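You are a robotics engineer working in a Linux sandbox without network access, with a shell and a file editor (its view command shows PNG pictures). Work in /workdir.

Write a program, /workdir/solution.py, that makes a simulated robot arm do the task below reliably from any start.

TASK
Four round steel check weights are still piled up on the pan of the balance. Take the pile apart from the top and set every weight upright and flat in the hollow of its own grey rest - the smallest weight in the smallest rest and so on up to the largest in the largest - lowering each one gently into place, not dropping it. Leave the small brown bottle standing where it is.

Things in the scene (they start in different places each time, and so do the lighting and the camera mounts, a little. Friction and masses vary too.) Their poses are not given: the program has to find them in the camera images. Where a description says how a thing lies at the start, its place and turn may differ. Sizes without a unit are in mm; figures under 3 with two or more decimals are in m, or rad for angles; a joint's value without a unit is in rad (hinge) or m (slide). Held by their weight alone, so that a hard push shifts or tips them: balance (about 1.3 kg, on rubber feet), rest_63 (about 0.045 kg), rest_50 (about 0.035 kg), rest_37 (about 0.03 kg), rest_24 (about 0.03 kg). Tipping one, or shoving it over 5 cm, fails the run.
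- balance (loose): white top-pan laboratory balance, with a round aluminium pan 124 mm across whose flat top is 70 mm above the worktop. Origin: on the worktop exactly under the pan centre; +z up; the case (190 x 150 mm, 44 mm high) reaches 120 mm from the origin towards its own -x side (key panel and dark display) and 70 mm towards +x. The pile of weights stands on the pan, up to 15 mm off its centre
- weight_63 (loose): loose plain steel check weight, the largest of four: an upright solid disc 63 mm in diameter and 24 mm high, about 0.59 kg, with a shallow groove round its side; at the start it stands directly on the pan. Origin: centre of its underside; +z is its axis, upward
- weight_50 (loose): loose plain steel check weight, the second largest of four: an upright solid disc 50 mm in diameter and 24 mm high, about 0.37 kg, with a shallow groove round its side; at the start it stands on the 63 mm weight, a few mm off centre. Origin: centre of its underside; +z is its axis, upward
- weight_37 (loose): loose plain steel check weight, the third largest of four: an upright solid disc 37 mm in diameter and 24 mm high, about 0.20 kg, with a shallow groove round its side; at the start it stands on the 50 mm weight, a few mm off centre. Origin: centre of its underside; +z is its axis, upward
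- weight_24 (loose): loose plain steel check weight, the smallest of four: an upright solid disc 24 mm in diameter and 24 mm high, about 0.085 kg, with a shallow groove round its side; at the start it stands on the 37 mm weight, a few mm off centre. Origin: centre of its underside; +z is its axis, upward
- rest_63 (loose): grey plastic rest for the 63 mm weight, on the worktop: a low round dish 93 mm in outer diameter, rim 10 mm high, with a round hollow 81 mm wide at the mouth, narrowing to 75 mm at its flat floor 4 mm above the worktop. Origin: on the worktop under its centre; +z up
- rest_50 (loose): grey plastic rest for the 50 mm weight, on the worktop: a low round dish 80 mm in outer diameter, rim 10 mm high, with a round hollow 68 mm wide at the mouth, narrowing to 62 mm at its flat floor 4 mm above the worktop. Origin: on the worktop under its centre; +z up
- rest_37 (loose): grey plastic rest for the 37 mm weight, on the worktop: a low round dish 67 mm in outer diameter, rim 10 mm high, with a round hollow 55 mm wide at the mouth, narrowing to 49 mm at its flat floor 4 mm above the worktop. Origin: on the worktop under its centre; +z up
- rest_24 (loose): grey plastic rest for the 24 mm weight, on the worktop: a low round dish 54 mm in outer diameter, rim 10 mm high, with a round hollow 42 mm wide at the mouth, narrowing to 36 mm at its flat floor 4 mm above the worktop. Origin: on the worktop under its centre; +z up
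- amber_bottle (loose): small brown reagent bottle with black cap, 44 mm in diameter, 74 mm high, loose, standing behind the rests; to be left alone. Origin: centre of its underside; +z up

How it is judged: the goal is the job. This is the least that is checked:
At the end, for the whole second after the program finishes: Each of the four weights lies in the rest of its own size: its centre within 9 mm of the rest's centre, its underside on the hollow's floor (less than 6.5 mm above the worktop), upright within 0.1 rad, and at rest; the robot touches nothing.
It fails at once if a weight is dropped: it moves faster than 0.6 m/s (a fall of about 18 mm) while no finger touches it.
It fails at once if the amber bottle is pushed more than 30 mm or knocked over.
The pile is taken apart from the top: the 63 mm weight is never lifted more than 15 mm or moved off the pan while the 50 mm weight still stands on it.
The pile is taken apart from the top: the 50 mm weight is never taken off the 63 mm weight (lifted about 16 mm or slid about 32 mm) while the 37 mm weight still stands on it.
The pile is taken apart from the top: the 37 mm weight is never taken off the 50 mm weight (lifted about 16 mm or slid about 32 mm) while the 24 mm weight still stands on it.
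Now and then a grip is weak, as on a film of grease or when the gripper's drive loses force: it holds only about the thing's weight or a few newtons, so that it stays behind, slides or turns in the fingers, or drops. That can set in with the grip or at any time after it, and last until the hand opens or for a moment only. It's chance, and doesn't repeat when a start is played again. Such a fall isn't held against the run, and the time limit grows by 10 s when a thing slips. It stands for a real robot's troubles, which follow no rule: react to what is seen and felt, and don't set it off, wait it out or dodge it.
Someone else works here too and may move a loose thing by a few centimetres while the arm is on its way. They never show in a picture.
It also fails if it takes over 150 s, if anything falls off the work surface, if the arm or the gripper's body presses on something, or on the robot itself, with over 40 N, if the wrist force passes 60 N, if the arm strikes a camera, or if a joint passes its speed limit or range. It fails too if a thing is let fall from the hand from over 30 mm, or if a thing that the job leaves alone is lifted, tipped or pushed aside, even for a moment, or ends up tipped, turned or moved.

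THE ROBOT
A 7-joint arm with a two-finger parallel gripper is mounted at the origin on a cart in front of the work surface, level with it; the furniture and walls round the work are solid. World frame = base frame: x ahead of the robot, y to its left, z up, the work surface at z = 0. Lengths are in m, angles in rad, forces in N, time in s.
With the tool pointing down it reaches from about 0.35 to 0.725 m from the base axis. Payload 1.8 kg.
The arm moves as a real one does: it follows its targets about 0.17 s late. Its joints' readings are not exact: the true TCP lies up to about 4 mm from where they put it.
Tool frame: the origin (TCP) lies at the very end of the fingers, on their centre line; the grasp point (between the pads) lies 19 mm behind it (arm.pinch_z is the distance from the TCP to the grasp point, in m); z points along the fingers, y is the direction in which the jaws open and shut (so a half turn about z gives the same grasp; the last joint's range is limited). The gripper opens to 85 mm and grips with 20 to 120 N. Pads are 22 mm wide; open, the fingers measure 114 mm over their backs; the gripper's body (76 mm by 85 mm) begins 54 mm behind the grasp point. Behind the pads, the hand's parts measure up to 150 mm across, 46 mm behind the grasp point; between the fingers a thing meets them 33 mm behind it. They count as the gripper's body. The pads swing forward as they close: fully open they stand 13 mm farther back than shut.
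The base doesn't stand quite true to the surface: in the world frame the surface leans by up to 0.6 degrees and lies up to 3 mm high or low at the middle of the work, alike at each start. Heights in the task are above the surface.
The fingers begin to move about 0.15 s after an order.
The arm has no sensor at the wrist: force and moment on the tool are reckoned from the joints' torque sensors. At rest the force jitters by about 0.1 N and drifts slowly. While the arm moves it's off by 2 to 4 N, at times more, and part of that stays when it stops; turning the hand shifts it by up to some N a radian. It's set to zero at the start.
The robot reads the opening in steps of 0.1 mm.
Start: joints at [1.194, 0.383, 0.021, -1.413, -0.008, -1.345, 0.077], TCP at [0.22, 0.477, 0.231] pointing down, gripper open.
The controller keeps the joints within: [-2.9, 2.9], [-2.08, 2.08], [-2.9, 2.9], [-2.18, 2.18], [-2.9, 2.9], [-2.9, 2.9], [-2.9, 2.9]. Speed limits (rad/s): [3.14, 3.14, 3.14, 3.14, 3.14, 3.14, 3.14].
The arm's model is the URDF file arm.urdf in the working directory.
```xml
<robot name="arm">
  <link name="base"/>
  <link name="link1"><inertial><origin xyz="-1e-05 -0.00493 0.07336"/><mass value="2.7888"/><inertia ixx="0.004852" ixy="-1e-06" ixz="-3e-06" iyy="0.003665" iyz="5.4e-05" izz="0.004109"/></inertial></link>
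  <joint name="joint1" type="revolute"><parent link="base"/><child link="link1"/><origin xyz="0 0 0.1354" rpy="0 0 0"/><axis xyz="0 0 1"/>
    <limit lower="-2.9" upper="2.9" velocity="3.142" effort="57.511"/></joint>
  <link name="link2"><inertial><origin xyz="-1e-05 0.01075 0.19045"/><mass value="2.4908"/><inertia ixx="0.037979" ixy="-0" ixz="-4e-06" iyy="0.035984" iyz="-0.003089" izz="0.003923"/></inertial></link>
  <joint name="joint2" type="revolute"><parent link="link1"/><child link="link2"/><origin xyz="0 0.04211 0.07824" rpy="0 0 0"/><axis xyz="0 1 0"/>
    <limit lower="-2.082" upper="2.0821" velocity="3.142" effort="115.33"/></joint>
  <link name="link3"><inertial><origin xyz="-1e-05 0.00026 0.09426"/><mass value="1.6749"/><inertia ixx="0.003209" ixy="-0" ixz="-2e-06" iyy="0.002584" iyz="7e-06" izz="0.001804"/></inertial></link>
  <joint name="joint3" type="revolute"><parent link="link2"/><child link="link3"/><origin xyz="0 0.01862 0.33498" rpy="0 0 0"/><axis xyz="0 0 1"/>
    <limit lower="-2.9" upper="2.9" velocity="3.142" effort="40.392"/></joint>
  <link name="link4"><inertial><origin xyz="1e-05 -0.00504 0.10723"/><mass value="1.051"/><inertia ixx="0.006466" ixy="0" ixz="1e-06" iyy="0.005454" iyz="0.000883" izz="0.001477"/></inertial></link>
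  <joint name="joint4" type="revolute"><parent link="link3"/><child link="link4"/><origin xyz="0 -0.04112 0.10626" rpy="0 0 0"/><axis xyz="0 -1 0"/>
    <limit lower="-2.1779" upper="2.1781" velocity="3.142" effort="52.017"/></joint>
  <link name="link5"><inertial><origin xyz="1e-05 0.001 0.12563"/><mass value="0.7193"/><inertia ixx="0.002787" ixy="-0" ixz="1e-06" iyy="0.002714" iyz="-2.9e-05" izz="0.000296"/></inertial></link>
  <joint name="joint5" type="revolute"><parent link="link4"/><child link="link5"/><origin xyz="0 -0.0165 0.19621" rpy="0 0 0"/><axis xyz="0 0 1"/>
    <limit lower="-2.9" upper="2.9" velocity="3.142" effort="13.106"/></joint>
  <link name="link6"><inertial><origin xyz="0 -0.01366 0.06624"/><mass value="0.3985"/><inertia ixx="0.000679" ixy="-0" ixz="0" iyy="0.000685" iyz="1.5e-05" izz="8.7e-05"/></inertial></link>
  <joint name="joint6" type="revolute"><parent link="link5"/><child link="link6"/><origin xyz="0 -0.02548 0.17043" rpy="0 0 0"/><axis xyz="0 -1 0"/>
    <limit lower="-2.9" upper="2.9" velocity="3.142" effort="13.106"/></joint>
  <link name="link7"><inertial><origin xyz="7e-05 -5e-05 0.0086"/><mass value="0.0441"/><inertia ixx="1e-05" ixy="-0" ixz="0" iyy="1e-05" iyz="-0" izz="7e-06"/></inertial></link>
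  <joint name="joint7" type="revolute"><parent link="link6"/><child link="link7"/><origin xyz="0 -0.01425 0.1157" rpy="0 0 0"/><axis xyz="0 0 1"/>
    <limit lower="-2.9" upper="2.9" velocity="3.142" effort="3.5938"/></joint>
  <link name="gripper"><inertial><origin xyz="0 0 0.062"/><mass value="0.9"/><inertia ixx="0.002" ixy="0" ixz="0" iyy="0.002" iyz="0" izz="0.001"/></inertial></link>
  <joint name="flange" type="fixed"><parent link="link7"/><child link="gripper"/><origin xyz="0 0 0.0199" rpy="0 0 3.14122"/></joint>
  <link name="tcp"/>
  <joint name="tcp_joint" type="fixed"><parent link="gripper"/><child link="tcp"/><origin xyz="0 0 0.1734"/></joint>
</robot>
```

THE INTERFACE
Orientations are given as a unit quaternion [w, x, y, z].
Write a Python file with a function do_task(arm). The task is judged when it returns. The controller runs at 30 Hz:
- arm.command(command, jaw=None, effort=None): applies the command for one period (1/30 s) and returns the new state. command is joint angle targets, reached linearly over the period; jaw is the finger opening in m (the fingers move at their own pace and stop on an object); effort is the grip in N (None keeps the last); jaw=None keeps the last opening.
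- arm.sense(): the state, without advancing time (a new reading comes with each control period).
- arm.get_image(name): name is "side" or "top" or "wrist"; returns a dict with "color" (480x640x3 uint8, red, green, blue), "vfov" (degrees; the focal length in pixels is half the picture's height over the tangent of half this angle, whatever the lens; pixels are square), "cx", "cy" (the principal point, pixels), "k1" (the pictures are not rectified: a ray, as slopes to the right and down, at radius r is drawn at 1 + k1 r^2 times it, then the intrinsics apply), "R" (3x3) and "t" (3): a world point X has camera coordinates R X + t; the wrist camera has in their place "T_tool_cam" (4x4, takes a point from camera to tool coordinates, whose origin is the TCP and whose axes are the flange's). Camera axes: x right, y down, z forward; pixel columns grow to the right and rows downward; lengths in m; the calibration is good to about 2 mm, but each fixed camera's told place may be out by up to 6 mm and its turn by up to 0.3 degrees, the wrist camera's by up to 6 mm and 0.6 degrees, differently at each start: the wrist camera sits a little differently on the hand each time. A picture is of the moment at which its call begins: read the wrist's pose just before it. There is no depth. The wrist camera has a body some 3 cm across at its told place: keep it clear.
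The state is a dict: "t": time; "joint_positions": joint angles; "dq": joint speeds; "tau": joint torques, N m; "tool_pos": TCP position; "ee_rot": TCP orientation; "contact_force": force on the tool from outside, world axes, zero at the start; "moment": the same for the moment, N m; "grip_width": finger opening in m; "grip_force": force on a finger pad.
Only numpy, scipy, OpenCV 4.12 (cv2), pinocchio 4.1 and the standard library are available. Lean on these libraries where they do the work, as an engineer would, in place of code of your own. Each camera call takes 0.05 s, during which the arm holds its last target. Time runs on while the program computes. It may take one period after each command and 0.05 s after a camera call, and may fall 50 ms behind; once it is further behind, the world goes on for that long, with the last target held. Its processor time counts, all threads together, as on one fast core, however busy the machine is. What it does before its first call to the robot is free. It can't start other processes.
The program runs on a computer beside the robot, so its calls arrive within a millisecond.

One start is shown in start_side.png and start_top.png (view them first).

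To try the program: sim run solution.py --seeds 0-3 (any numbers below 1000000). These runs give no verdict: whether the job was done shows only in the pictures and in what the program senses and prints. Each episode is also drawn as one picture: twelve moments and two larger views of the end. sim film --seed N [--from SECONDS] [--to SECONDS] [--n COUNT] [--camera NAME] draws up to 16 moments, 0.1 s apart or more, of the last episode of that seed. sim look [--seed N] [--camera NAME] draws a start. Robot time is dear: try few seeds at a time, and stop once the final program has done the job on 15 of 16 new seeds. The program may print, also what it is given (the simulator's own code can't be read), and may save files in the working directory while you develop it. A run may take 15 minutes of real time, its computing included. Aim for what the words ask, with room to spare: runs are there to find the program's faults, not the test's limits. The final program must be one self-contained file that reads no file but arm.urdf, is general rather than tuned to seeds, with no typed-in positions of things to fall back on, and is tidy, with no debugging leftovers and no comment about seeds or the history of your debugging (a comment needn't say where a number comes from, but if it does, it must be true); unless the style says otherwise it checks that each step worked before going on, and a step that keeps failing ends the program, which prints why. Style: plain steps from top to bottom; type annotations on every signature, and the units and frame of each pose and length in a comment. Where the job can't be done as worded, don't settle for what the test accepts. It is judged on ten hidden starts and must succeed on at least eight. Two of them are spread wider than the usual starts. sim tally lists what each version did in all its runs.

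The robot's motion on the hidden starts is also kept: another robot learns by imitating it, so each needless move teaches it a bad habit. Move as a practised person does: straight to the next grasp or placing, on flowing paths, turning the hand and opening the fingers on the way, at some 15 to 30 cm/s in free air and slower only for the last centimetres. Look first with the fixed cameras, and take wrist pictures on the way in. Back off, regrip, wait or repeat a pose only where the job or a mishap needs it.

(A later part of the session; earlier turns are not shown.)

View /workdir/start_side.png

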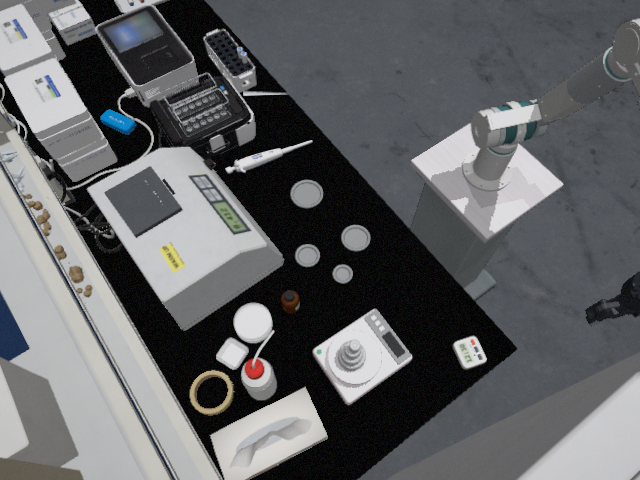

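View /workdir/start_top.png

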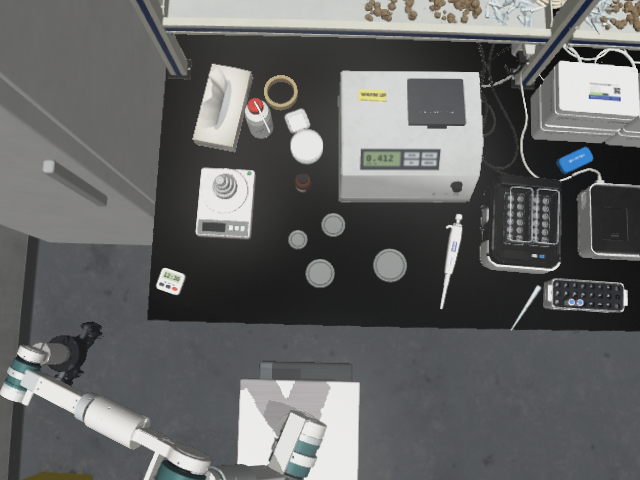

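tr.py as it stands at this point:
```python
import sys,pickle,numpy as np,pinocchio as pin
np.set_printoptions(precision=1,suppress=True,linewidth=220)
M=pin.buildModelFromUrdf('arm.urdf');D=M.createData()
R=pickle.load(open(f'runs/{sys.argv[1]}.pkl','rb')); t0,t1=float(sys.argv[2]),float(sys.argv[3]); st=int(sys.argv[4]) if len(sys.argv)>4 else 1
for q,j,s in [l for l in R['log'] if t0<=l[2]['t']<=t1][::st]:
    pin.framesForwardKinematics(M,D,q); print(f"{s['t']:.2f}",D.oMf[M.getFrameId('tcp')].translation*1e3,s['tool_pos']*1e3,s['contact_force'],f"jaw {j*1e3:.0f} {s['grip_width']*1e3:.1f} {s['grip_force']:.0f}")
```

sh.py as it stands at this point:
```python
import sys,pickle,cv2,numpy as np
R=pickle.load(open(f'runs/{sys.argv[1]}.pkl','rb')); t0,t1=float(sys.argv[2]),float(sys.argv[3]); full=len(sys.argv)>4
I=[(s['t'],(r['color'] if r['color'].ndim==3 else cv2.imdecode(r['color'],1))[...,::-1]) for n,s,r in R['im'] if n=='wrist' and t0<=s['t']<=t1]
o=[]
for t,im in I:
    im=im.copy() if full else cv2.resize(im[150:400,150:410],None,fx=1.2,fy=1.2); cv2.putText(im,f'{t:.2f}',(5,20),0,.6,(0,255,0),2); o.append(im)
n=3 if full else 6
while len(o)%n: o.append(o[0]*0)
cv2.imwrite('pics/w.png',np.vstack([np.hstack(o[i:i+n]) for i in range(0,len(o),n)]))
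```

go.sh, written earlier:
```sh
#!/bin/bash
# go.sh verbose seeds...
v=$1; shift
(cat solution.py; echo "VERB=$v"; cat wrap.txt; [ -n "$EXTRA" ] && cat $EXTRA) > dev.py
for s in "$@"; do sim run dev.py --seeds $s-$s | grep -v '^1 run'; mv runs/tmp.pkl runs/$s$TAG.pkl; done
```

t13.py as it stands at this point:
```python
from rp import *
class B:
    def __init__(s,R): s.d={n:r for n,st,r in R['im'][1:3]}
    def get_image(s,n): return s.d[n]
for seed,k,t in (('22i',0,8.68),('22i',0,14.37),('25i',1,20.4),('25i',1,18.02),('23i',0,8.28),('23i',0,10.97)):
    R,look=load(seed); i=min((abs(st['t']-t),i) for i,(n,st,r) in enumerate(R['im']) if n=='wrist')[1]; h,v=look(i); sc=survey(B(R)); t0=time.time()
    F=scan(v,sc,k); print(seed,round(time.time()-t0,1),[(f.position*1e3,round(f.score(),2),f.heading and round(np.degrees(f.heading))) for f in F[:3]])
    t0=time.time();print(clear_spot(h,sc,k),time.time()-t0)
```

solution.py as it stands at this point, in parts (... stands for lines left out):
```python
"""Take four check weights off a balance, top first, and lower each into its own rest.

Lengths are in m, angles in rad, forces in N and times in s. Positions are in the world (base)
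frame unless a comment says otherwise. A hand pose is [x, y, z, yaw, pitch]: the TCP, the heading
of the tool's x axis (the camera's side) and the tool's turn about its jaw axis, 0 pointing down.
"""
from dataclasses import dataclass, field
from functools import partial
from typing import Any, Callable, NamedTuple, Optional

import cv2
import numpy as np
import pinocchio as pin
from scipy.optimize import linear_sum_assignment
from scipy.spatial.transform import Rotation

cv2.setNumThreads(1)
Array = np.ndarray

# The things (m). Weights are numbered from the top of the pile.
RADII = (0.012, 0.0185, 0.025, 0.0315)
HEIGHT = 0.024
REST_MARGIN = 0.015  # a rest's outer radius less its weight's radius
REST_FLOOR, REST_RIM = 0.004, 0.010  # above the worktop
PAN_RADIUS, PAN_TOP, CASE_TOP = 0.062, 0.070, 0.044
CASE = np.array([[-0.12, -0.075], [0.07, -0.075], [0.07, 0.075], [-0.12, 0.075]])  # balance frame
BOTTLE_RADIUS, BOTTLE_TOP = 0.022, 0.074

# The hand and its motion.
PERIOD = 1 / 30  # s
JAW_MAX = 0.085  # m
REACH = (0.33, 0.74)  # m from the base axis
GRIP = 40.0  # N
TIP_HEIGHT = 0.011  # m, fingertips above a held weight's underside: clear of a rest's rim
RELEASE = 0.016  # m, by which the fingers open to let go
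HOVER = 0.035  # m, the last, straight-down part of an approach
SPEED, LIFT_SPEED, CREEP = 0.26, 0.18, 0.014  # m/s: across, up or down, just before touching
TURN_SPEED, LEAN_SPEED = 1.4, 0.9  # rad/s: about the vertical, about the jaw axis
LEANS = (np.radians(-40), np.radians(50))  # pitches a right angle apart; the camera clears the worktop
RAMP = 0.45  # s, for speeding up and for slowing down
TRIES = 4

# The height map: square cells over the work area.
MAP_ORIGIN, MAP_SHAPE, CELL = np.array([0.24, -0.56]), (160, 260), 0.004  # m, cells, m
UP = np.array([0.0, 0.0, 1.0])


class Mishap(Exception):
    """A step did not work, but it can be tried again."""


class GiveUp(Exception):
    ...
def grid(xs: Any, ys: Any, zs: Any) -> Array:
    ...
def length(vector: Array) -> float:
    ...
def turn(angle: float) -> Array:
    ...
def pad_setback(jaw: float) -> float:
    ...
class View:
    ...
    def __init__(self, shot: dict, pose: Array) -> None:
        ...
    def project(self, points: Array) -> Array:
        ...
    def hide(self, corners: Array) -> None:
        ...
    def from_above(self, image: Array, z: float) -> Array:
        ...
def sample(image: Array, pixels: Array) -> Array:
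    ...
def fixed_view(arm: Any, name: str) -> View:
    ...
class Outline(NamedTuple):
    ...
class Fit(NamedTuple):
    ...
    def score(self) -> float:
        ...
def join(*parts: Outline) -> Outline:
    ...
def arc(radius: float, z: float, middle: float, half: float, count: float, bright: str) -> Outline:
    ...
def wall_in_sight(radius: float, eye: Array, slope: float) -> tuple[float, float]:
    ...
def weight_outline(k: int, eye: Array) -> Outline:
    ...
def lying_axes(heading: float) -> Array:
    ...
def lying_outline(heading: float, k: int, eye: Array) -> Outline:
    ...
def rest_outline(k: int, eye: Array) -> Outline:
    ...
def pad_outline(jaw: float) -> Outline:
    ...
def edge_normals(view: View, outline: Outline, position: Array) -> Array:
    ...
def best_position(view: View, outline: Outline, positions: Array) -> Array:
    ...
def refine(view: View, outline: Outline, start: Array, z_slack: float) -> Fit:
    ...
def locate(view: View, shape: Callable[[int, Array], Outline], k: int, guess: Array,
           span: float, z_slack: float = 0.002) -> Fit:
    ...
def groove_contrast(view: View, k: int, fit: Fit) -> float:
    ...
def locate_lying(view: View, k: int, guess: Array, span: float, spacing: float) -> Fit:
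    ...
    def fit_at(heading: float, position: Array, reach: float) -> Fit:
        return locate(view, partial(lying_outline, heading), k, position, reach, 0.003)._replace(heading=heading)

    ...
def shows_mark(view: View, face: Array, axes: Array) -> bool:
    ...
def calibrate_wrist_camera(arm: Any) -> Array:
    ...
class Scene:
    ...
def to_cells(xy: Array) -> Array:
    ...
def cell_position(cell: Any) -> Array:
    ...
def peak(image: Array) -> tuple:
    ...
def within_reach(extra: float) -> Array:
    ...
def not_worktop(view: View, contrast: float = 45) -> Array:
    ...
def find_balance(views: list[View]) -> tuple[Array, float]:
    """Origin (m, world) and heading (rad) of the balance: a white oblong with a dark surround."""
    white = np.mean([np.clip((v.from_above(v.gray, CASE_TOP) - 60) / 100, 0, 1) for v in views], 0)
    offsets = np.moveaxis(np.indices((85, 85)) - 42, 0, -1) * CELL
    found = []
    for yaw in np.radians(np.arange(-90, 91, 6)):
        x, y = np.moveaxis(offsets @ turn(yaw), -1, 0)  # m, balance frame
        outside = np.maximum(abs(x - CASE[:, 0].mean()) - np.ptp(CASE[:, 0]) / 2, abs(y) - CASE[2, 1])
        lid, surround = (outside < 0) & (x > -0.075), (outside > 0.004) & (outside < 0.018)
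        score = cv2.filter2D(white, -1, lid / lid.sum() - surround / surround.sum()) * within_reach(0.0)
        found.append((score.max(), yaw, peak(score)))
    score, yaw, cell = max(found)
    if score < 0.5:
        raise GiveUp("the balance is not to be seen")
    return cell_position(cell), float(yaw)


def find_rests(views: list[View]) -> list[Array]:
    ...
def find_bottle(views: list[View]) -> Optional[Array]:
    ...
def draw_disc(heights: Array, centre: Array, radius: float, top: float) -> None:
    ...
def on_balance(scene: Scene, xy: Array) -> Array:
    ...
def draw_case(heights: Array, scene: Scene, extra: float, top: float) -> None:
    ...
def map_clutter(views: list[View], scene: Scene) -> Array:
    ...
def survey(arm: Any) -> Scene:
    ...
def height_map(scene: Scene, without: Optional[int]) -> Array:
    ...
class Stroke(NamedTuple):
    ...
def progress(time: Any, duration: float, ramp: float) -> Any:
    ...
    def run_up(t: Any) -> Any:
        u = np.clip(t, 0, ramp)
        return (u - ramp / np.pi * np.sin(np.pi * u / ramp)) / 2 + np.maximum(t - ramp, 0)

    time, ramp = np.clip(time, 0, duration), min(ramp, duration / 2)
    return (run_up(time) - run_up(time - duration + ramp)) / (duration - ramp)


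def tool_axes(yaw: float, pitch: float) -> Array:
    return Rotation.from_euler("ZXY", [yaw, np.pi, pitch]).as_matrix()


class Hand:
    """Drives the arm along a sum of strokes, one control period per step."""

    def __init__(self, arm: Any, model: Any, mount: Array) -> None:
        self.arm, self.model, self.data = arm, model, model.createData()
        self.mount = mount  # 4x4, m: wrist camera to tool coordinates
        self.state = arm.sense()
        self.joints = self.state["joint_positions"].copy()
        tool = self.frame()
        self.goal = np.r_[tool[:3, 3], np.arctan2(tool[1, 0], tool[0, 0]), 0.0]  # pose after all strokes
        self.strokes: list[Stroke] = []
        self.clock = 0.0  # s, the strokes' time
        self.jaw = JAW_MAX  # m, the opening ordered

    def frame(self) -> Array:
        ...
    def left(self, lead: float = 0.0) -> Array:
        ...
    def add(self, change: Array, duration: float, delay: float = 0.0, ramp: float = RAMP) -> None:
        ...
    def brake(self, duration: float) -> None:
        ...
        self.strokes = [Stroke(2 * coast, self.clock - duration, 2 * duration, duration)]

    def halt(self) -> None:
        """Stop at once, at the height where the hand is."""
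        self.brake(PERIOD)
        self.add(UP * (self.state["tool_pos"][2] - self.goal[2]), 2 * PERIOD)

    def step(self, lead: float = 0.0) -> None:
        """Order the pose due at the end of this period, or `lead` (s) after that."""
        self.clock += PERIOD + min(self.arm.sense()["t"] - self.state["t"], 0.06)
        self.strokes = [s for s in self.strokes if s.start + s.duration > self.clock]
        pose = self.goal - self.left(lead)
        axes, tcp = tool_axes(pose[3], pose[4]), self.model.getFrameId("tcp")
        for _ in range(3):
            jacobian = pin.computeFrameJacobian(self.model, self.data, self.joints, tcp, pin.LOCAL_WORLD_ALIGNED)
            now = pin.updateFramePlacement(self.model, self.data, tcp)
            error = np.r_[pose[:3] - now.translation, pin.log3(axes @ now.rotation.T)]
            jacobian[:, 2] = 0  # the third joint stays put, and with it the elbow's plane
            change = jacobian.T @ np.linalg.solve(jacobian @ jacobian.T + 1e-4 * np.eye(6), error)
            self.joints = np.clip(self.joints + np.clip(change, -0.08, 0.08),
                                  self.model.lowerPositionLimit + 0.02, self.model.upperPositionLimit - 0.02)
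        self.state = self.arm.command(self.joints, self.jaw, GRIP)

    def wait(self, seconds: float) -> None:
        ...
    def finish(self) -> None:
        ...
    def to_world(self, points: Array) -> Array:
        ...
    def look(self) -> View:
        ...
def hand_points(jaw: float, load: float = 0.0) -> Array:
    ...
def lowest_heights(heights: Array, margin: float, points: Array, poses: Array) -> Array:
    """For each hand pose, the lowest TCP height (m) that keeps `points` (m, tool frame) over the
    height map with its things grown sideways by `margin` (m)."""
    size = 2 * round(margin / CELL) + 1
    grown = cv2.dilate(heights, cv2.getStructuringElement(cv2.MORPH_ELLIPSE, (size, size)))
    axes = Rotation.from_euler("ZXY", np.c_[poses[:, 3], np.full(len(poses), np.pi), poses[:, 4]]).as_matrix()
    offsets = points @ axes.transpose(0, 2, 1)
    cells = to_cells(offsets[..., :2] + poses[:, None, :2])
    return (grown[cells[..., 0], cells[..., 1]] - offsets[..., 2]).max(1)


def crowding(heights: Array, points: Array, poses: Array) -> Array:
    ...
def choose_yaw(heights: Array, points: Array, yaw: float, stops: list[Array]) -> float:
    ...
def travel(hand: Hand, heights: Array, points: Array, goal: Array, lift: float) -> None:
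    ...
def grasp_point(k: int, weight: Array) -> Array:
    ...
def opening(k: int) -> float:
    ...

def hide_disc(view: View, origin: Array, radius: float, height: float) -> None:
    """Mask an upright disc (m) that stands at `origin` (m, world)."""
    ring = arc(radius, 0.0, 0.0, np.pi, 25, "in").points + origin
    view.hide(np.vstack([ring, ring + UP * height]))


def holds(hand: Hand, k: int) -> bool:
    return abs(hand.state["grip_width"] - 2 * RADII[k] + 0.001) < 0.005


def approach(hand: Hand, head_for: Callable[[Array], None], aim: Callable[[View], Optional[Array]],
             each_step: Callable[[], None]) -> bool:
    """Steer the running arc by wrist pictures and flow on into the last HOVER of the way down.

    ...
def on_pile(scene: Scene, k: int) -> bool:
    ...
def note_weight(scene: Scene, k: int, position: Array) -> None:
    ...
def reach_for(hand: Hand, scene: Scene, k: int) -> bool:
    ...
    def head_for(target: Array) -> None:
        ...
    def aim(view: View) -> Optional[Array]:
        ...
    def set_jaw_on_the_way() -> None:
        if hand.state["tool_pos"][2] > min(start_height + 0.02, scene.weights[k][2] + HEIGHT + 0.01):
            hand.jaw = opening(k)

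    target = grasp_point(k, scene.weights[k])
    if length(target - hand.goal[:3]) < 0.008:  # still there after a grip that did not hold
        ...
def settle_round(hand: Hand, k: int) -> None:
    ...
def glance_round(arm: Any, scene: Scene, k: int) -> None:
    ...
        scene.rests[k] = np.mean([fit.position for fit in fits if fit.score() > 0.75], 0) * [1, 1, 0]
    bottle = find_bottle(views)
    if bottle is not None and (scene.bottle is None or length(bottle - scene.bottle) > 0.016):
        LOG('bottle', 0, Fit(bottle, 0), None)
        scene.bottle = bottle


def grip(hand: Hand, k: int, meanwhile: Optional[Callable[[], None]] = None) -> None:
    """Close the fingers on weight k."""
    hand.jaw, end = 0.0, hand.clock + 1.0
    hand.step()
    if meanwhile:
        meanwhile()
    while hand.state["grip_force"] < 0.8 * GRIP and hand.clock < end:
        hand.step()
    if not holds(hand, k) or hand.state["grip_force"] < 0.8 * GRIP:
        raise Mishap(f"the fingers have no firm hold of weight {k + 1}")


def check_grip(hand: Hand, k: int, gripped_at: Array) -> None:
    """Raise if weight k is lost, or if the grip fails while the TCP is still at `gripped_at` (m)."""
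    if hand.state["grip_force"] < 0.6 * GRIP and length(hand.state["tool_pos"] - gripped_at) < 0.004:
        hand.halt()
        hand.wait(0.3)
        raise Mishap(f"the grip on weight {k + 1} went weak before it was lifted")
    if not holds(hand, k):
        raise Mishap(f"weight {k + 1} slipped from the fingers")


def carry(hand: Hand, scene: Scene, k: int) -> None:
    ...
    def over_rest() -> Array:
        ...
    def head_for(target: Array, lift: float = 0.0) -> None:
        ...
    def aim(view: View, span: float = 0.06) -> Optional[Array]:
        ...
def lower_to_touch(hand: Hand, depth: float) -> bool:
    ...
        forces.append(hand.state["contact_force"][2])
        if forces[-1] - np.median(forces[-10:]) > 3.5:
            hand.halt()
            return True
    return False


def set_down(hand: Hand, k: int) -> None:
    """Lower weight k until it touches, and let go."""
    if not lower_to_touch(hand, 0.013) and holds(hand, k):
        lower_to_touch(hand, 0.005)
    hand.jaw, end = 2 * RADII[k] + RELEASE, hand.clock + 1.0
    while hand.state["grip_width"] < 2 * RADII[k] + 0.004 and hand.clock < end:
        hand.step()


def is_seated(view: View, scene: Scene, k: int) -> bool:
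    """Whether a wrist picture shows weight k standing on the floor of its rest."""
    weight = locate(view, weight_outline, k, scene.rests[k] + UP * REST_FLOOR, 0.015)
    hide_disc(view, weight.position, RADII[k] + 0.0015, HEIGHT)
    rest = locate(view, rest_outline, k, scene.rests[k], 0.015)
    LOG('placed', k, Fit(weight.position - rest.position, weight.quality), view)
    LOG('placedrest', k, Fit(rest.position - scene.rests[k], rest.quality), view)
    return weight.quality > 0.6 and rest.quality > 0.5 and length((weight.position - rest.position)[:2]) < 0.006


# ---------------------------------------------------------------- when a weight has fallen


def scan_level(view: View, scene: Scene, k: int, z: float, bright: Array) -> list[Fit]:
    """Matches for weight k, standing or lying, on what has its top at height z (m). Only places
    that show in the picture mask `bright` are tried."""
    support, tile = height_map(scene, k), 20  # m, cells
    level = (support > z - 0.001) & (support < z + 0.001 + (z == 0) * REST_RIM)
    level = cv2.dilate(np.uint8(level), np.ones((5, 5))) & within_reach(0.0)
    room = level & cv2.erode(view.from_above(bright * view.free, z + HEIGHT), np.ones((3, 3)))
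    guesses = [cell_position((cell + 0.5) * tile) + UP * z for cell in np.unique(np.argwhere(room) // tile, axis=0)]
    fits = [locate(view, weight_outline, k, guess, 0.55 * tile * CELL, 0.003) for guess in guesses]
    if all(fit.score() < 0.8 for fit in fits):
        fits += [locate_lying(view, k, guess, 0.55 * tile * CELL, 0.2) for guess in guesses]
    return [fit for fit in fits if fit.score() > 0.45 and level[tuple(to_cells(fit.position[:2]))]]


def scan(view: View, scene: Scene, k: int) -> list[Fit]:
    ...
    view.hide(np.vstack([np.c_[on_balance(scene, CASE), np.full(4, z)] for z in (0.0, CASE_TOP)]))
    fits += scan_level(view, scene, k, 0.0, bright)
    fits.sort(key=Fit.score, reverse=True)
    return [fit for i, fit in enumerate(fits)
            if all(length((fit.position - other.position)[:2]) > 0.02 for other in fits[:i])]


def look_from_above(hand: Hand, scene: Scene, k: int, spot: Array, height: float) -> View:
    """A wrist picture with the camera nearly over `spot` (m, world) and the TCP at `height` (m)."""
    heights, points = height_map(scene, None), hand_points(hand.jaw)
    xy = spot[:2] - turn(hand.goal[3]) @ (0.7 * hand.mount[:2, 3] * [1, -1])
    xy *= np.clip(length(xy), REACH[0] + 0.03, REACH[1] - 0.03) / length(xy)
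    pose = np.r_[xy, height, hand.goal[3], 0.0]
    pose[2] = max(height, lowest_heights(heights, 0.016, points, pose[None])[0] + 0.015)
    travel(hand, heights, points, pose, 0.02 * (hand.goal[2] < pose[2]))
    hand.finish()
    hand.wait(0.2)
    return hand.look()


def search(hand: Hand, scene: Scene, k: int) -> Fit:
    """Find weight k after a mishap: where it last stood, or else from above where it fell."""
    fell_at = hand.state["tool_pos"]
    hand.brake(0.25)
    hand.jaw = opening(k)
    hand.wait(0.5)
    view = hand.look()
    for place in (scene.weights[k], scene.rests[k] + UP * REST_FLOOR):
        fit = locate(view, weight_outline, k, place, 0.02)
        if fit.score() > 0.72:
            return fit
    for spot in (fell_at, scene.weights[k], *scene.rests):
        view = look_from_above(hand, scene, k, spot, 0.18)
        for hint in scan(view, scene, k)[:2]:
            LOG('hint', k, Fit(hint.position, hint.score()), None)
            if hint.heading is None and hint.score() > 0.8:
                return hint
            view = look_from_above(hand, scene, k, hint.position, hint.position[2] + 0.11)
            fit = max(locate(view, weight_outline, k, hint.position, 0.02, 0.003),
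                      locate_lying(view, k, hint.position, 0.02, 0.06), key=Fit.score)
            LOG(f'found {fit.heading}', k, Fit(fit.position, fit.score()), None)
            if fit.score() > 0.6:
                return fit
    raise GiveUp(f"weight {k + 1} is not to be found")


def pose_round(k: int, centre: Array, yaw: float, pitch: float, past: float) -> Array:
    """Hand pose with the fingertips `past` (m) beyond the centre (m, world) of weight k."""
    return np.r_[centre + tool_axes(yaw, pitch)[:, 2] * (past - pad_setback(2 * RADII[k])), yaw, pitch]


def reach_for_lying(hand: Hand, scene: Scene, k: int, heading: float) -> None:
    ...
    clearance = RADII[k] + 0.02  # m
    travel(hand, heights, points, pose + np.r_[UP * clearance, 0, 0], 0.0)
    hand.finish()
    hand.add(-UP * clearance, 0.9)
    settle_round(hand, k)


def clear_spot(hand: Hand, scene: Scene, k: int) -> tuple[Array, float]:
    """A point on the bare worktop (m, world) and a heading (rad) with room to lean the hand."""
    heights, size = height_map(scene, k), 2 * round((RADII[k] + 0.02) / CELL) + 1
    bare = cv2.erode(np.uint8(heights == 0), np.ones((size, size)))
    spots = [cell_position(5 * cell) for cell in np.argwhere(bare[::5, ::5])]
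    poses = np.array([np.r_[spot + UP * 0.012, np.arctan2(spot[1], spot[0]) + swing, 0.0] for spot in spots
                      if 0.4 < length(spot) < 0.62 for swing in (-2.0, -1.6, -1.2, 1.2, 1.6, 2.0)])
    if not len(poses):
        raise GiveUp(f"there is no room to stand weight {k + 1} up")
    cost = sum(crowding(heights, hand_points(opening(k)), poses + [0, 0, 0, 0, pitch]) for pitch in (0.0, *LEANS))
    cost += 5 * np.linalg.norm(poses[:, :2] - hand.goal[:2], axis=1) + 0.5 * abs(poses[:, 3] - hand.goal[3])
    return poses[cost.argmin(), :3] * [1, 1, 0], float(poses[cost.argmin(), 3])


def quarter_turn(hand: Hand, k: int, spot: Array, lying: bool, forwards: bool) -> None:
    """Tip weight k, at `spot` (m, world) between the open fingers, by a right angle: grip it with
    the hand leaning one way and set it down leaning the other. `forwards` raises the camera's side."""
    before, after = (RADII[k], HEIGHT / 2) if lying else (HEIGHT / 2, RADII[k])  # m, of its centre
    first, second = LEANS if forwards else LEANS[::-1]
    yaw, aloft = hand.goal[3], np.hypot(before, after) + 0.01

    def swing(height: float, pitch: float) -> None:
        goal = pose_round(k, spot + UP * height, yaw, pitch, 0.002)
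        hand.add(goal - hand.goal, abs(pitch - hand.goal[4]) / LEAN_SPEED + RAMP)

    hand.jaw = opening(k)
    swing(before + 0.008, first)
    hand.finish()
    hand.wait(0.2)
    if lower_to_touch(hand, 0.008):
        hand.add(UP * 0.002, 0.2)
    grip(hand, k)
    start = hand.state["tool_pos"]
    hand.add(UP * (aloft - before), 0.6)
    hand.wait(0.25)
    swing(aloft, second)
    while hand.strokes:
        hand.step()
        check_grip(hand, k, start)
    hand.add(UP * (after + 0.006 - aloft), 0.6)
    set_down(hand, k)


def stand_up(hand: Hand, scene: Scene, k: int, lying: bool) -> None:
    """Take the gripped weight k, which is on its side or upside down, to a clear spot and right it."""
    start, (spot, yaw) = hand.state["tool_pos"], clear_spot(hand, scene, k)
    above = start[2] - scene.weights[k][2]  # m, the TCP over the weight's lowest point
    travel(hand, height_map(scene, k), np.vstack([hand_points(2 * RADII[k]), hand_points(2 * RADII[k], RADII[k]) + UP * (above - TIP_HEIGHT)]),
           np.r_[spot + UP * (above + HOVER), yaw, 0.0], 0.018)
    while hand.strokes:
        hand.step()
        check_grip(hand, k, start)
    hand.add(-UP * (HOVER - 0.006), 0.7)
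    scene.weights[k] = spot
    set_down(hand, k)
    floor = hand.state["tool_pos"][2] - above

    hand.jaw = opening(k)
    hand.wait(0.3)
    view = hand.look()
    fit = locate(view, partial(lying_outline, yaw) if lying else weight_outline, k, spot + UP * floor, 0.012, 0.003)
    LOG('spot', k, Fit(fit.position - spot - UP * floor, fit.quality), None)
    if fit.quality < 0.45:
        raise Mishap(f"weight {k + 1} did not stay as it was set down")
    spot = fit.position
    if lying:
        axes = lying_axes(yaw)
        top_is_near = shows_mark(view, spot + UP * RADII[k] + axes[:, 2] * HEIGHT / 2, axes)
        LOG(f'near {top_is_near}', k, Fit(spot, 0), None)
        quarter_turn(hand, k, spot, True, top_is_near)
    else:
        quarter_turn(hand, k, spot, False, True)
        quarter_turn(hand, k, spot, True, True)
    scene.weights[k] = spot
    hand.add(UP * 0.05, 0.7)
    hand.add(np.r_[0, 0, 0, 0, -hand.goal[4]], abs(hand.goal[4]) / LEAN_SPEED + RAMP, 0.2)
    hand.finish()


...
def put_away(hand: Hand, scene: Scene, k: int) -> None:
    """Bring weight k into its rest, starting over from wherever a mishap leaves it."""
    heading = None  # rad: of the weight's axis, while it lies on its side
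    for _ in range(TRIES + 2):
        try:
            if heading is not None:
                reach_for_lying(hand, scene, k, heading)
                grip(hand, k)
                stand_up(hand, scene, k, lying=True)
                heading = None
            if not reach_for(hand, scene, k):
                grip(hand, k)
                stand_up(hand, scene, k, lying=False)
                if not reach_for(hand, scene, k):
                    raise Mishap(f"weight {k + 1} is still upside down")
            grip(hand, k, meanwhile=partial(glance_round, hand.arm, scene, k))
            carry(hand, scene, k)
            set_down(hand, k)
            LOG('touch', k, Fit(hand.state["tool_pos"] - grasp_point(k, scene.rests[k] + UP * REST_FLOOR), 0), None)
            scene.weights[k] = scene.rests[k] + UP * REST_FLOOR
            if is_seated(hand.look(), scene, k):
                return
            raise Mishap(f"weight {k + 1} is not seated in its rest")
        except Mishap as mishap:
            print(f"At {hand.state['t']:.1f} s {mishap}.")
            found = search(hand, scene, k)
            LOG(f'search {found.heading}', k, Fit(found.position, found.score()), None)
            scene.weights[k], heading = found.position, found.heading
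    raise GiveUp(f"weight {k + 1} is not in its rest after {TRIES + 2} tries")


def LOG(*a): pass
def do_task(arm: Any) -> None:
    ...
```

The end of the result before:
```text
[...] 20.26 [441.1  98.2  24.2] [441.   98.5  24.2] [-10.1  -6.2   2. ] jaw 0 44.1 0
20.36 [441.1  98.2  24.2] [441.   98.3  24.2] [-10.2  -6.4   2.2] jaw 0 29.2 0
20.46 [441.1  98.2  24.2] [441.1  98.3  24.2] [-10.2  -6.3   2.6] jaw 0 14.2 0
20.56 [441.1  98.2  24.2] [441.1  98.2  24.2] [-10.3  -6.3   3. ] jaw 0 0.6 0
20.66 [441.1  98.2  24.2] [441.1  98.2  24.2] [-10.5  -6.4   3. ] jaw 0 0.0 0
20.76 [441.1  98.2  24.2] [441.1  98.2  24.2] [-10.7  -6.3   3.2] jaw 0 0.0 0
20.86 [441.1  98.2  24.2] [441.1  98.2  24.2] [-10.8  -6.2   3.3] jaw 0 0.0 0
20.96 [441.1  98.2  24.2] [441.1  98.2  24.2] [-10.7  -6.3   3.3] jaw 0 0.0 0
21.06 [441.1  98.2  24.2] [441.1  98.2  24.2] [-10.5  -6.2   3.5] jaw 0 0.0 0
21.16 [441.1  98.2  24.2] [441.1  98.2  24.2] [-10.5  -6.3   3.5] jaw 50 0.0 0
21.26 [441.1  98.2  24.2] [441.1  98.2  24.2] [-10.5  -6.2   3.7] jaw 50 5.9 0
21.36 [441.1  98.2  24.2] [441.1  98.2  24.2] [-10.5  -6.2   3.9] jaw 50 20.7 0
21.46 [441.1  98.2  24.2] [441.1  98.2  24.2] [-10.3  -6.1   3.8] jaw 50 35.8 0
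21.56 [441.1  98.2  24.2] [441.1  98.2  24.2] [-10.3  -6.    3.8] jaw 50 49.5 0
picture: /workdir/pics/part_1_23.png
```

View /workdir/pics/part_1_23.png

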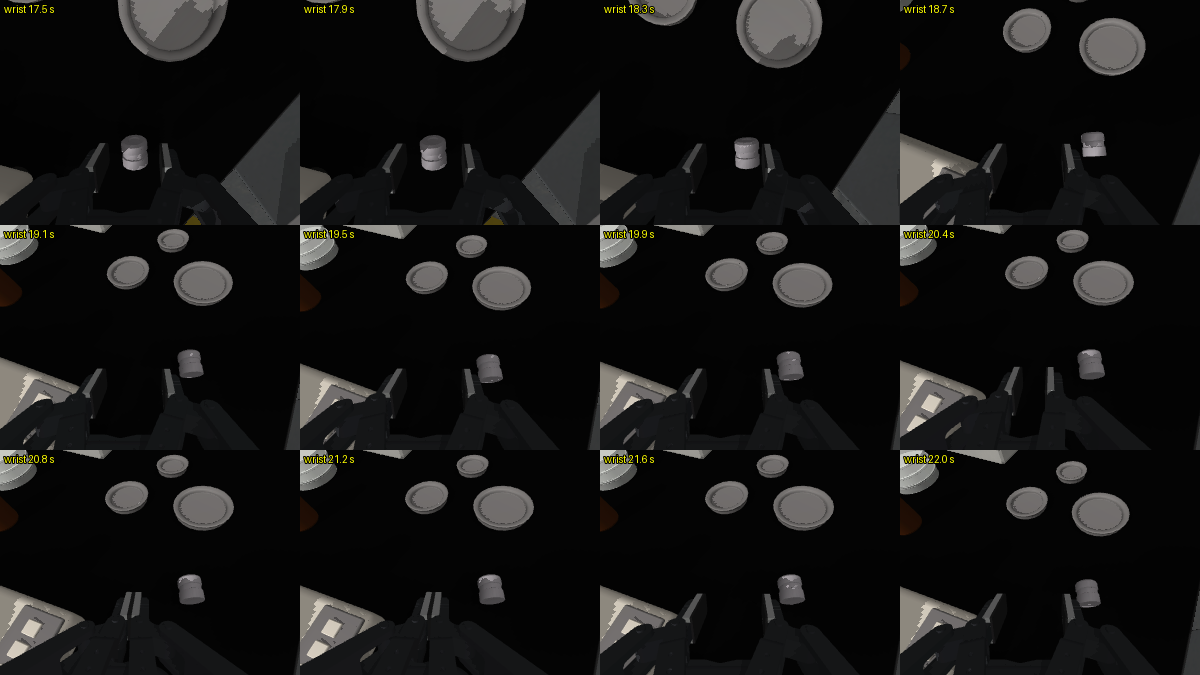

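```bash
cd /workdir; python3 tr.py 23i 61.8 63.3 3; python3 sh.py 23i 60 64 f
```

View /workdir/pics/w.png

```text
61.82 [457.5 145.6 111.2] [447.8 168.  110.9] [-8.8 -5.  -0.4] jaw 50 50.1 0
61.92 [463.5 131.5 108.5] [453.2 153.1 110.2] [-9.6 -6.8  1.2] jaw 50 50.1 0
62.02 [467.7 121.8 100.1] [457.9 138.3 108.2] [-10.5  -5.7  -0.8] jaw 50 50.1 0
62.12 [469.3 118.1  86.2] [464.9 124.  103.5] [-7.9 -8.7  1. ] jaw 50 50.1 0
62.22 [469.4 117.9  69.6] [470.9 117.5  94.3] [-8.9 -8.1 -0.2] jaw 50 50.1 0
62.32 [469.4 117.9  54.5] [472.1 119.3  79.5] [-8.9 -6.4  0.5] jaw 50 50.1 0
62.42 [469.4 117.9  44.6] [471.  120.1  64.4] [-8.6 -7.5  0.3] jaw 50 50.1 0
62.52 [469.4 117.9  40.5] [470.9 119.5  52.1] [-10.4  -6.6  -0.6] jaw 50 50.1 0
62.62 [469.4 117.9  40. ] [470.7 117.5  44.7] [-9.9 -6.1  0.4] jaw 50 50.1 0
62.72 [469.4 117.9  39.7] [470.  117.9  41.6] [-9.5 -6.7 -0.4] jaw 50 50.1 0
62.82 [469.4 117.9  37.9] [470.1 117.8  40.5] [-9.3 -7.7 -0.5] jaw 50 50.1 0
62.92 [469.4 117.9  33.7] [470.1 117.6  39.7] [-10.6  -7.    5.1] jaw 50 50.1 3
63.02 [469.4 117.9  33.8] [470.5 117.6  38.9] [-14.9  -8.   20.6] jaw 50 50.1 11
63.12 [469.4 117.9  43. ] [470.7 117.6  38.6] [-16.9  -8.2  23.5] jaw 50 50.1 12
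63.22 [469.4 117.9  45.3] [470.2 117.6  39.5] [-10.3  -7.4   6.6] jaw 50 50.1 4
```

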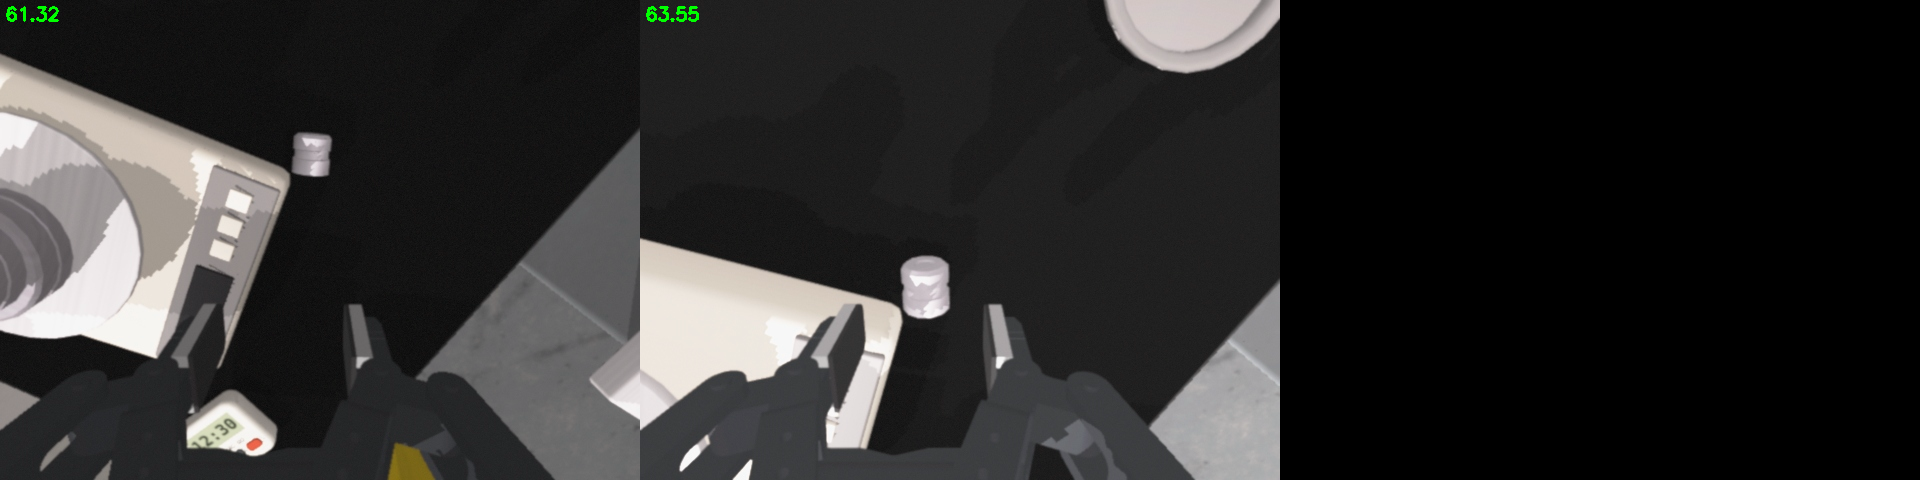

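```bash
cd /workdir; python3 - <<'E'
s=open('solution.py').read()
def rep(a,b):
    global s
    assert s.count(a)==1,a
    s=s.replace(a,b)
def between(a,b,new):
    global s
    i,j=s.index(a),s.index(b); s=s[:i]+new+s[j:]
rep("import linear_sum_assignment","import linear_sum_assignment, lsq_linear")
rep("from dataclasses","from copy import deepcopy\nfrom dataclasses")
between('''        axes, tcp = tool_axes(pose[3]''','''        self.state = self.arm.command(''','''        self.solve_joints(pose)
''')
rep('''    def step(self, lead''','''    def solve_joints(self, pose: Array) -> None:
        """Move the joint targets to a nearby hand pose; at a joint's limit the position comes first."""
        axes, tcp = tool_axes(pose[3], pose[4]), self.model.getFrameId("tcp")
        used = [0, 1, 3, 4, 5, 6]  # the third joint stays put, and with it the elbow's plane
        weights = np.array([1, 1, 1, 0.1, 0.1, 0.1])
        low = np.maximum(self.model.lowerPositionLimit + 0.025, self.joints - 0.2)
        high = np.minimum(self.model.upperPositionLimit - 0.025, self.joints + 0.2)
        for _ in range(2):
            jacobian = pin.computeFrameJacobian(self.model, self.data, self.joints, tcp, pin.LOCAL_WORLD_ALIGNED)
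            now = pin.updateFramePlacement(self.model, self.data, tcp)
            error = np.r_[pose[:3] - now.translation, pin.log3(axes @ now.rotation.T)]
            damped = np.vstack([weights[:, None] * jacobian[:, used], 0.005 * np.eye(6)])
            bounds = (low - self.joints)[used], (high - self.joints)[used]
            self.joints[used] += lsq_linear(damped, np.r_[weights * error, np.zeros(6)], bounds, method="bvls").x

    def step(self, lead''')
rep("self.arm.command(self.joints,","self.arm.command(self.joints.copy(),")
rep('''        self.jaw = JAW_MAX  # m, the opening ordered
''','''        self.jaw = JAW_MAX  # m, the opening ordered
        self.load = 0.0  # m, the width of what was last gripped
''')
rep('''def tool_axes(yaw: float, pitch: float) -> Array:
    return Rotation.from_euler("ZXY", [yaw, np.pi, pitch]).as_matrix()''','''def tool_axes(yaw: Any, pitch: Any) -> Array:
    """Tool-to-world rotation(s) for a yaw and a pitch (rad), or for arrays of them."""
    return Rotation.from_euler("ZXY", np.stack(np.broadcast_arrays(yaw, np.pi, pitch), -1)).as_matrix()''')
rep('''    axes = Rotation.from_euler("ZXY", np.c_[poses[:, 3], np.full(len(poses), np.pi), poses[:, 4]]).as_matrix()
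    offsets = points @ axes.transpose(0, 2, 1)''','''    offsets = points @ tool_axes(poses[:, 3], poses[:, 4]).transpose(0, 2, 1)''')
rep('''def holds(hand: Hand, k: int) -> bool:
    return abs(hand.state["grip_width"] - 2 * RADII[k] + 0.001) < 0.005
''','''def holds(hand: Hand) -> bool:
    """Whether the fingers are as far apart as the load, into which the pads give a little."""
    return abs(hand.state["grip_width"] - hand.load + 0.001) < 0.005
''')
rep('''def grip(hand: Hand, k: int, meanwhile: Optional[Callable[[], None]] = None) -> None:
    """Close the fingers on weight k."""
    hand.jaw, end = 0.0, hand.clock + 1.0''','''def grip(hand: Hand, k: int, width: float, meanwhile: Optional[Callable[[], None]] = None) -> None:
    """Close the fingers on weight k, which measures `width` (m) between them."""
    hand.jaw, hand.load, end = 0.0, width, hand.clock + 1.0''')
between('def set_down(','def is_seated','''def set_down(hand: Hand) -> None:
    """Lower the load until it touches, and let go."""
    lower_to_touch(hand, 0.016)
    hand.jaw, end = hand.load + RELEASE, hand.clock + 1.0
    while hand.state["grip_width"] < hand.load + 0.004 and hand.clock < end:
        hand.step()


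''')
s=s.replace("holds(hand, k)","holds(hand)").replace("set_down(hand, k)","set_down(hand)").replace("grip(hand, k)\n","grip(hand, k, 2 * RADII[k])\n").replace("grip(hand, k, meanwhile","grip(hand, k, 2 * RADII[k], meanwhile")
rep("position, reach, 0.003)._replace","position, reach, 0.001)._replace")
between('def scan_level(','def look_from_above','''def tiles(view: View, support: Array, low: float, high: float) -> list[tuple[View, Array]]:
    """Middles (m, world) of the map's tiles in which the picture shows something bright over a
    `support` (height map) between `low` and `high` (m), each with the picture as masked by now."""
    level = cv2.dilate(np.uint8((support > low - 0.001) & (support < high + 0.001)), np.ones((5, 5)))
    bright = cv2.erode(view.from_above(not_worktop(view, 20) * view.free, low + HEIGHT), np.ones((3, 3)))
    cells, masked = np.argwhere(level & bright & within_reach(0.0)), deepcopy(view)
    return [(masked, cell_position((tile + 0.5) * TILE) + UP * low) for tile in np.unique(cells // TILE, axis=0)]


def scan(view: View, scene: Scene, k: int, spot: Array) -> list[Fit]:
    """Places in a wrist picture where weight k may stand or lie, the likeliest first. The search
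    spreads out from `spot` (m, world)."""
    support, places = height_map(scene, k), []
    for placed in range(k):
        hide_disc(view, scene.rests[placed], RADII[placed] + 0.004, REST_FLOOR + HEIGHT)

    # Go through the levels from the top down; each thing masks what lies below its top.
    for lower in range(k + 1, 4):
        if lower == k + 1:
            places += tiles(view, support, scene.weights[lower][2] + HEIGHT, scene.weights[lower][2] + HEIGHT)
        hide_disc(view, scene.weights[lower], RADII[lower] + 0.003, HEIGHT)
    places += tiles(view, support, PAN_TOP, PAN_TOP)
    hide_disc(view, scene.balance + UP * CASE_TOP, PAN_RADIUS, PAN_TOP - CASE_TOP)
    view.hide(np.c_[on_balance(scene, np.minimum(CASE, [KEY_PANEL, 1.0])), np.full(4, CASE_TOP)])
    places += tiles(view, support, CASE_TOP, CASE_TOP)
    view.hide(np.vstack([np.c_[on_balance(scene, CASE), np.full(4, z)] for z in (0.0, CASE_TOP)]))
    places += tiles(view, support, 0.0, REST_RIM)

    fits, span = [], 0.55 * TILE * CELL
    for masked, guess in sorted(places, key=lambda place: length((place[1] - spot)[:2])):
        for fit in (locate(masked, weight_outline, k, guess, span), locate_lying(masked, k, guess, span, 0.2)):
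            x, y = to_cells(fit.position[:2])
            below = support[max(x - 2, 0):x + 3, max(y - 2, 0):y + 3]
            if fit.score() > 0.45 and abs(below - guess[2]).min() < REST_RIM + 0.001:
                in_rest = guess[2] == 0 and 0 < support[x, y] < REST_RIM + 0.001
                fits.append(fit._replace(position=np.r_[fit.position[:2], guess[2] + in_rest * REST_FLOOR]))
        if any(fit.score() > 0.8 for fit in fits):
            break
    fits.sort(key=Fit.score, reverse=True)
    return [fit for i, fit in enumerate(fits)
            if all(length((fit.position - other.position)[:2]) > 0.02 for other in fits[:i])]


''')
rep("scan(view, scene, k)[:2]","scan(view, scene, k, spot)[:2]")
rep("BOTTLE_RADIUS, BOTTLE_TOP =","KEY_PANEL = -0.075  # balance frame: the keys and the display lie at smaller x\nBOTTLE_RADIUS, BOTTLE_TOP =")
rep("(x > -0.075)","(x > KEY_PANEL)")
rep("UP = np.array","TILE = 20  # cells: the side of the squares in which a fallen weight is looked for\nUP = np.array")
between('def pose_round(','def clear_spot','''def pose_round(centre: Array, width: float, yaw: float, pitch: float, past: float) -> Array:
    """Hand pose with the fingertips, `width` (m) apart, `past` (m) beyond `centre` (m, world)."""
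    return np.r_[centre + tool_axes(yaw, pitch)[:, 2] * (past - pad_setback(width)), yaw, pitch]


def reach_for_lying(hand: Hand, scene: Scene, k: int, yaw: float, width: float) -> None:
    """Bring the open fingers down, at heading `yaw` (rad), round a `width` (m) of the lying weight k."""
    pose = pose_round(scene.weights[k] + UP * RADII[k], width, yaw, 0.0, 0.004)
    clearance = RADII[k] + 0.02  # m
    travel(hand, height_map(scene, k), hand_points(opening(k)), pose + np.r_[UP * clearance, 0, 0],
           max(pose[2] + clearance - hand.goal[2], 0.0))
    hand.finish()
    hand.jaw = width + RELEASE
    hand.add(-UP * clearance, 1.0)
    settle_round(hand, k)


def grip_lying(hand: Hand, scene: Scene, k: int, heading: float) -> bool:
    """Grip weight k, lying along `heading` (rad), by its flanks or, for want of room, by its ends.
    Returns whether it is held by the ends."""
    heights, choices = height_map(scene, k), []
    for quarters in range(-4, 5):
        by_ends, yaw = quarters % 2 == 1, heading + quarters * np.pi / 2
        width = HEIGHT if by_ends else 2 * RADII[k]
        pose = pose_round(scene.weights[k] + UP * RADII[k], width, yaw, 0.0, 0.004)
        cost = crowding(heights, hand_points(width + RELEASE), pose[None])[0] + abs(yaw - hand.goal[3]) + 4 * by_ends
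        choices.append((cost, yaw, width, by_ends))
    _, yaw, width, by_ends = min(choices)
    reach_for_lying(hand, scene, k, yaw, width)
    grip(hand, k, width)
    return by_ends


''')
rep("pose_round(k, spot + UP * height, yaw, pitch, 0.002)","pose_round(spot + UP * height, 2 * RADII[k], yaw, pitch, 0.002)")
rep('''    cost = sum(crowding(heights, hand_points(opening(k)), poses + [0, 0, 0, 0, pitch]) for pitch in (0.0, *LEANS))
    cost += 5 * np.linalg.norm(poses[:, :2] - hand.goal[:2], axis=1) + 0.5 * abs(poses[:, 3] - hand.goal[3])
''','''    cost = 5 * np.linalg.norm(poses[:, :2] - hand.goal[:2], axis=1) + 0.5 * abs(poses[:, 3] - hand.goal[3])
    for pitch in (0.0, *LEANS):
        wrists = poses[:, :3] - WRIST_TO_TCP * tool_axes(poses[:, 3], pitch)[:, :, 2]
        stretch = np.linalg.norm(wrists - SHOULDER, axis=1)
        cost += 100 * ((stretch < STRETCH[0]) | (stretch > STRETCH[1]))
        cost += crowding(heights, hand_points(opening(k)), poses + [0, 0, 0, 0, pitch])
''')
rep("if 0.4 < length(spot) < 0.62 for swing in (-2.0, -1.6, -1.2, 1.2, 1.6, 2.0)","if 0.4 < length(spot) < 0.68 for swing in (-2.1, -1.8, -1.5, -1.2, -0.9, 0.9, 1.2, 1.5, 1.8, 2.1)")
rep("GRIP = 40.0","SHOULDER, WRIST_TO_TCP = np.array([0.0, 0.0, 0.214]), 0.309  # m, world; m\nSTRETCH = (0.41, 0.76)  # m from shoulder to wrist, with the elbow well inside its range\nGRIP = 40.0")
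between('def stand_up(','''    hand.jaw = opening(k)
    hand.wait(0.3)
    view = hand.look()
    fit =''','''def stand_up(hand: Hand, scene: Scene, k: int, heading: Optional[float]) -> None:
    """Take weight k to a clear spot and stand it right side up. It lies along `heading` (rad), or
    else it stands upside down between the open fingers."""
    lying, by_ends = heading is not None, False
    if lying:
        by_ends = grip_lying(hand, scene, k, heading)
    else:
        grip(hand, k, 2 * RADII[k])

    start, (spot, yaw) = hand.state["tool_pos"], clear_spot(hand, scene, k)
    above = start[2] - scene.weights[k][2]  # m, the TCP over the weight's lowest point
    load = arc(RADII[k], above, 0.0, np.pi, 9, "in").points
    hand_yaw = yaw - by_ends * np.sign(yaw - np.arctan2(spot[1], spot[0])) * np.pi / 2
    travel(hand, height_map(scene, k), np.vstack([hand_points(hand.load), load]),
           np.r_[spot + UP * (above + HOVER), hand_yaw, 0.0], 0.018)
    while hand.strokes:
        hand.step()
        check_grip(hand, k, start)
    hand.add(-UP * (HOVER - 0.007), 0.7)
    set_down(hand)
    scene.weights[k] = spot = spot + UP * (hand.state["tool_pos"][2] - above) / 2
    if by_ends:
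        reach_for_lying(hand, scene, k, yaw, 2 * RADII[k])

''')
rep("k, spot + UP * floor, 0.012, 0.003)","k, spot, 0.012, 0.002)")
rep("fit.position - spot - UP * floor","fit.position - spot")
between('''            if heading is not None:
                reach_for_lying''','''            grip(hand, k, 2 * RADII[k], meanwhile''','''            if heading is not None or not reach_for(hand, scene, k):
                stand_up(hand, scene, k, heading)
                if not reach_for(hand, scene, k):
                    raise Mishap(f"weight {k + 1} is not right side up")
            if length((scene.weights[k] - scene.rests[k])[:2]) < 0.008 and is_seated(hand.look(), scene, k):
                return  # it slipped into its rest by itself
''')
open('solution.py','w').write(s)
E
sed -i 's/scan(v,sc,k)/scan(v,sc,k,h.state["tool_pos"])/' t13.py; python3 t13.py ;  (cat inj.txt; echo "DROP=[.15,0,0,0]") > i1.txt; EXTRA=i1.txt TAG=i ./go.sh 0 23
```

```text
22i 0.1 [(array([535.6, -63.1,   4. ]), 0.82, 90)]
(array([ 0.5, -0.1,  0. ]), 1.2370052683190804) 0.11719012260437012
22i 2.4 [(array([529.4, -61.4,   4. ]), 0.61, 103), (array([ 427.1, -211.1,    4. ]), 0.53, 101), (array([296.7, -37.2,   0. ]), 0.49, 90)]
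(array([ 0.5, -0.1,  0. ]), 1.2370052683190804) 0.1056663990020752
25i 3.7 [(array([677.7, 182.9, 118. ]), 0.57, None), (array([493.2, -32.6,   4. ]), 0.49, 115), (array([788.3, 218.9,  70. ]), 0.45, 80)]
(array([0.5, 0.2, 0. ]), 1.5347368373168144) 0.08823108673095703
25i 2.0 [(array([545.3, 122.2,   0. ]), 0.54, 160), (array([ 510.4, -272.1,    4. ]), 0.53, 23), (array([543.5,  41.3,   4. ]), 0.5, None)]
(array([0.4, 0. , 0. ]), 1.2906598872007449) 0.08432173728942871
23i 1.1 [(array([575.7,  18.3,   0. ]), 0.94, 172)]
(array([ 0.4, -0.1,  0. ]), 1.1782494456033576) 0.09903860092163086
23i 2.1 [(array([576.1,  18.7,   0. ]), 0.77, 172), (array([ 514.2, -127.1,    4. ]), 0.48, 138), (array([ 649.5, -126.1,    0. ]), 0.46, np.float64(0.0))]
(array([ 0.4, -0.1,  0. ]), 1.1782494456033576) 0.09815120697021484
seed 23: ran (63.26 s, 1.06 s of it while the program computed)
  peaks (forces smoothed over 0.04 s; joint_speed as a share of its limit): {'wrist_N': 10.54, 'joint_speed': 0.57}; upsets: ['rest_63 was moved 27 mm at 5.3 s']
  printed:
    inject 0 4.88 [0.556 0.089 0.1  ]
    At 5.3 s weight 1 slipped from the fingers.
      7.67 hint 0 [597.   44.9   0. ] 1.00 tcp [503. -68. 182.]
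      9.47 found 2.4 0 [5.974e+02 4.540e+01 4.000e-01] 1.00 tcp [564.  -4. 111.]
      9.47 search 2.4 0 [5.974e+02 4.540e+01 4.000e-01] 1.00 tcp [564.  -4. 111.]
     18.30 spot 0 [ 2.4 -0.8  1.6] 0.89 tcp [ 440. -160.    8.]
     18.30 near False 0 [ 442.4 -160.8    1.8] 0.00 tcp [ 440. -160.    8.]
    At 27.1 s weight 1 is not right side up.
     27.68 search None 0 [ 440.1 -165.3    1.6] 0.91 tcp [ 440. -166.   13.]
     30.93 spot 0 [0.3 0.2 0.8] 0.93 tcp [ 440. -160.   12.]
    At 34.1 s the grip on weight 1 went weak before it was lifted.
     36.69 hint 0 [ 439.  -160.2    0. ] 1.00 tcp [ 395. -198.  182.]
     36.69 search None 0 [ 439.  -160.2    0. ] 1.00 tcp [ 395. -198.  182.]
     41.49 placed 0 [ 0.8 -0.   4.7] 0.85 tcp [ 509. -130.   16.]
     47.84 placed 1 [ 1.3 -0.3  5.2] 0.80 tcp [541. -31.  14.]
     54.12 placed 2 [ 1.1 -0.2  5.1] 0.86 tcp [431. -60.  12.]
     61.08 placed 3 [ 0.6 -0.3  4.5] 0.88 tcp [ 544. -284.   12.]
    All four weights stand in their rests.
seed 23 drawn, picture: /workdir/pics/film_33_23.png
```

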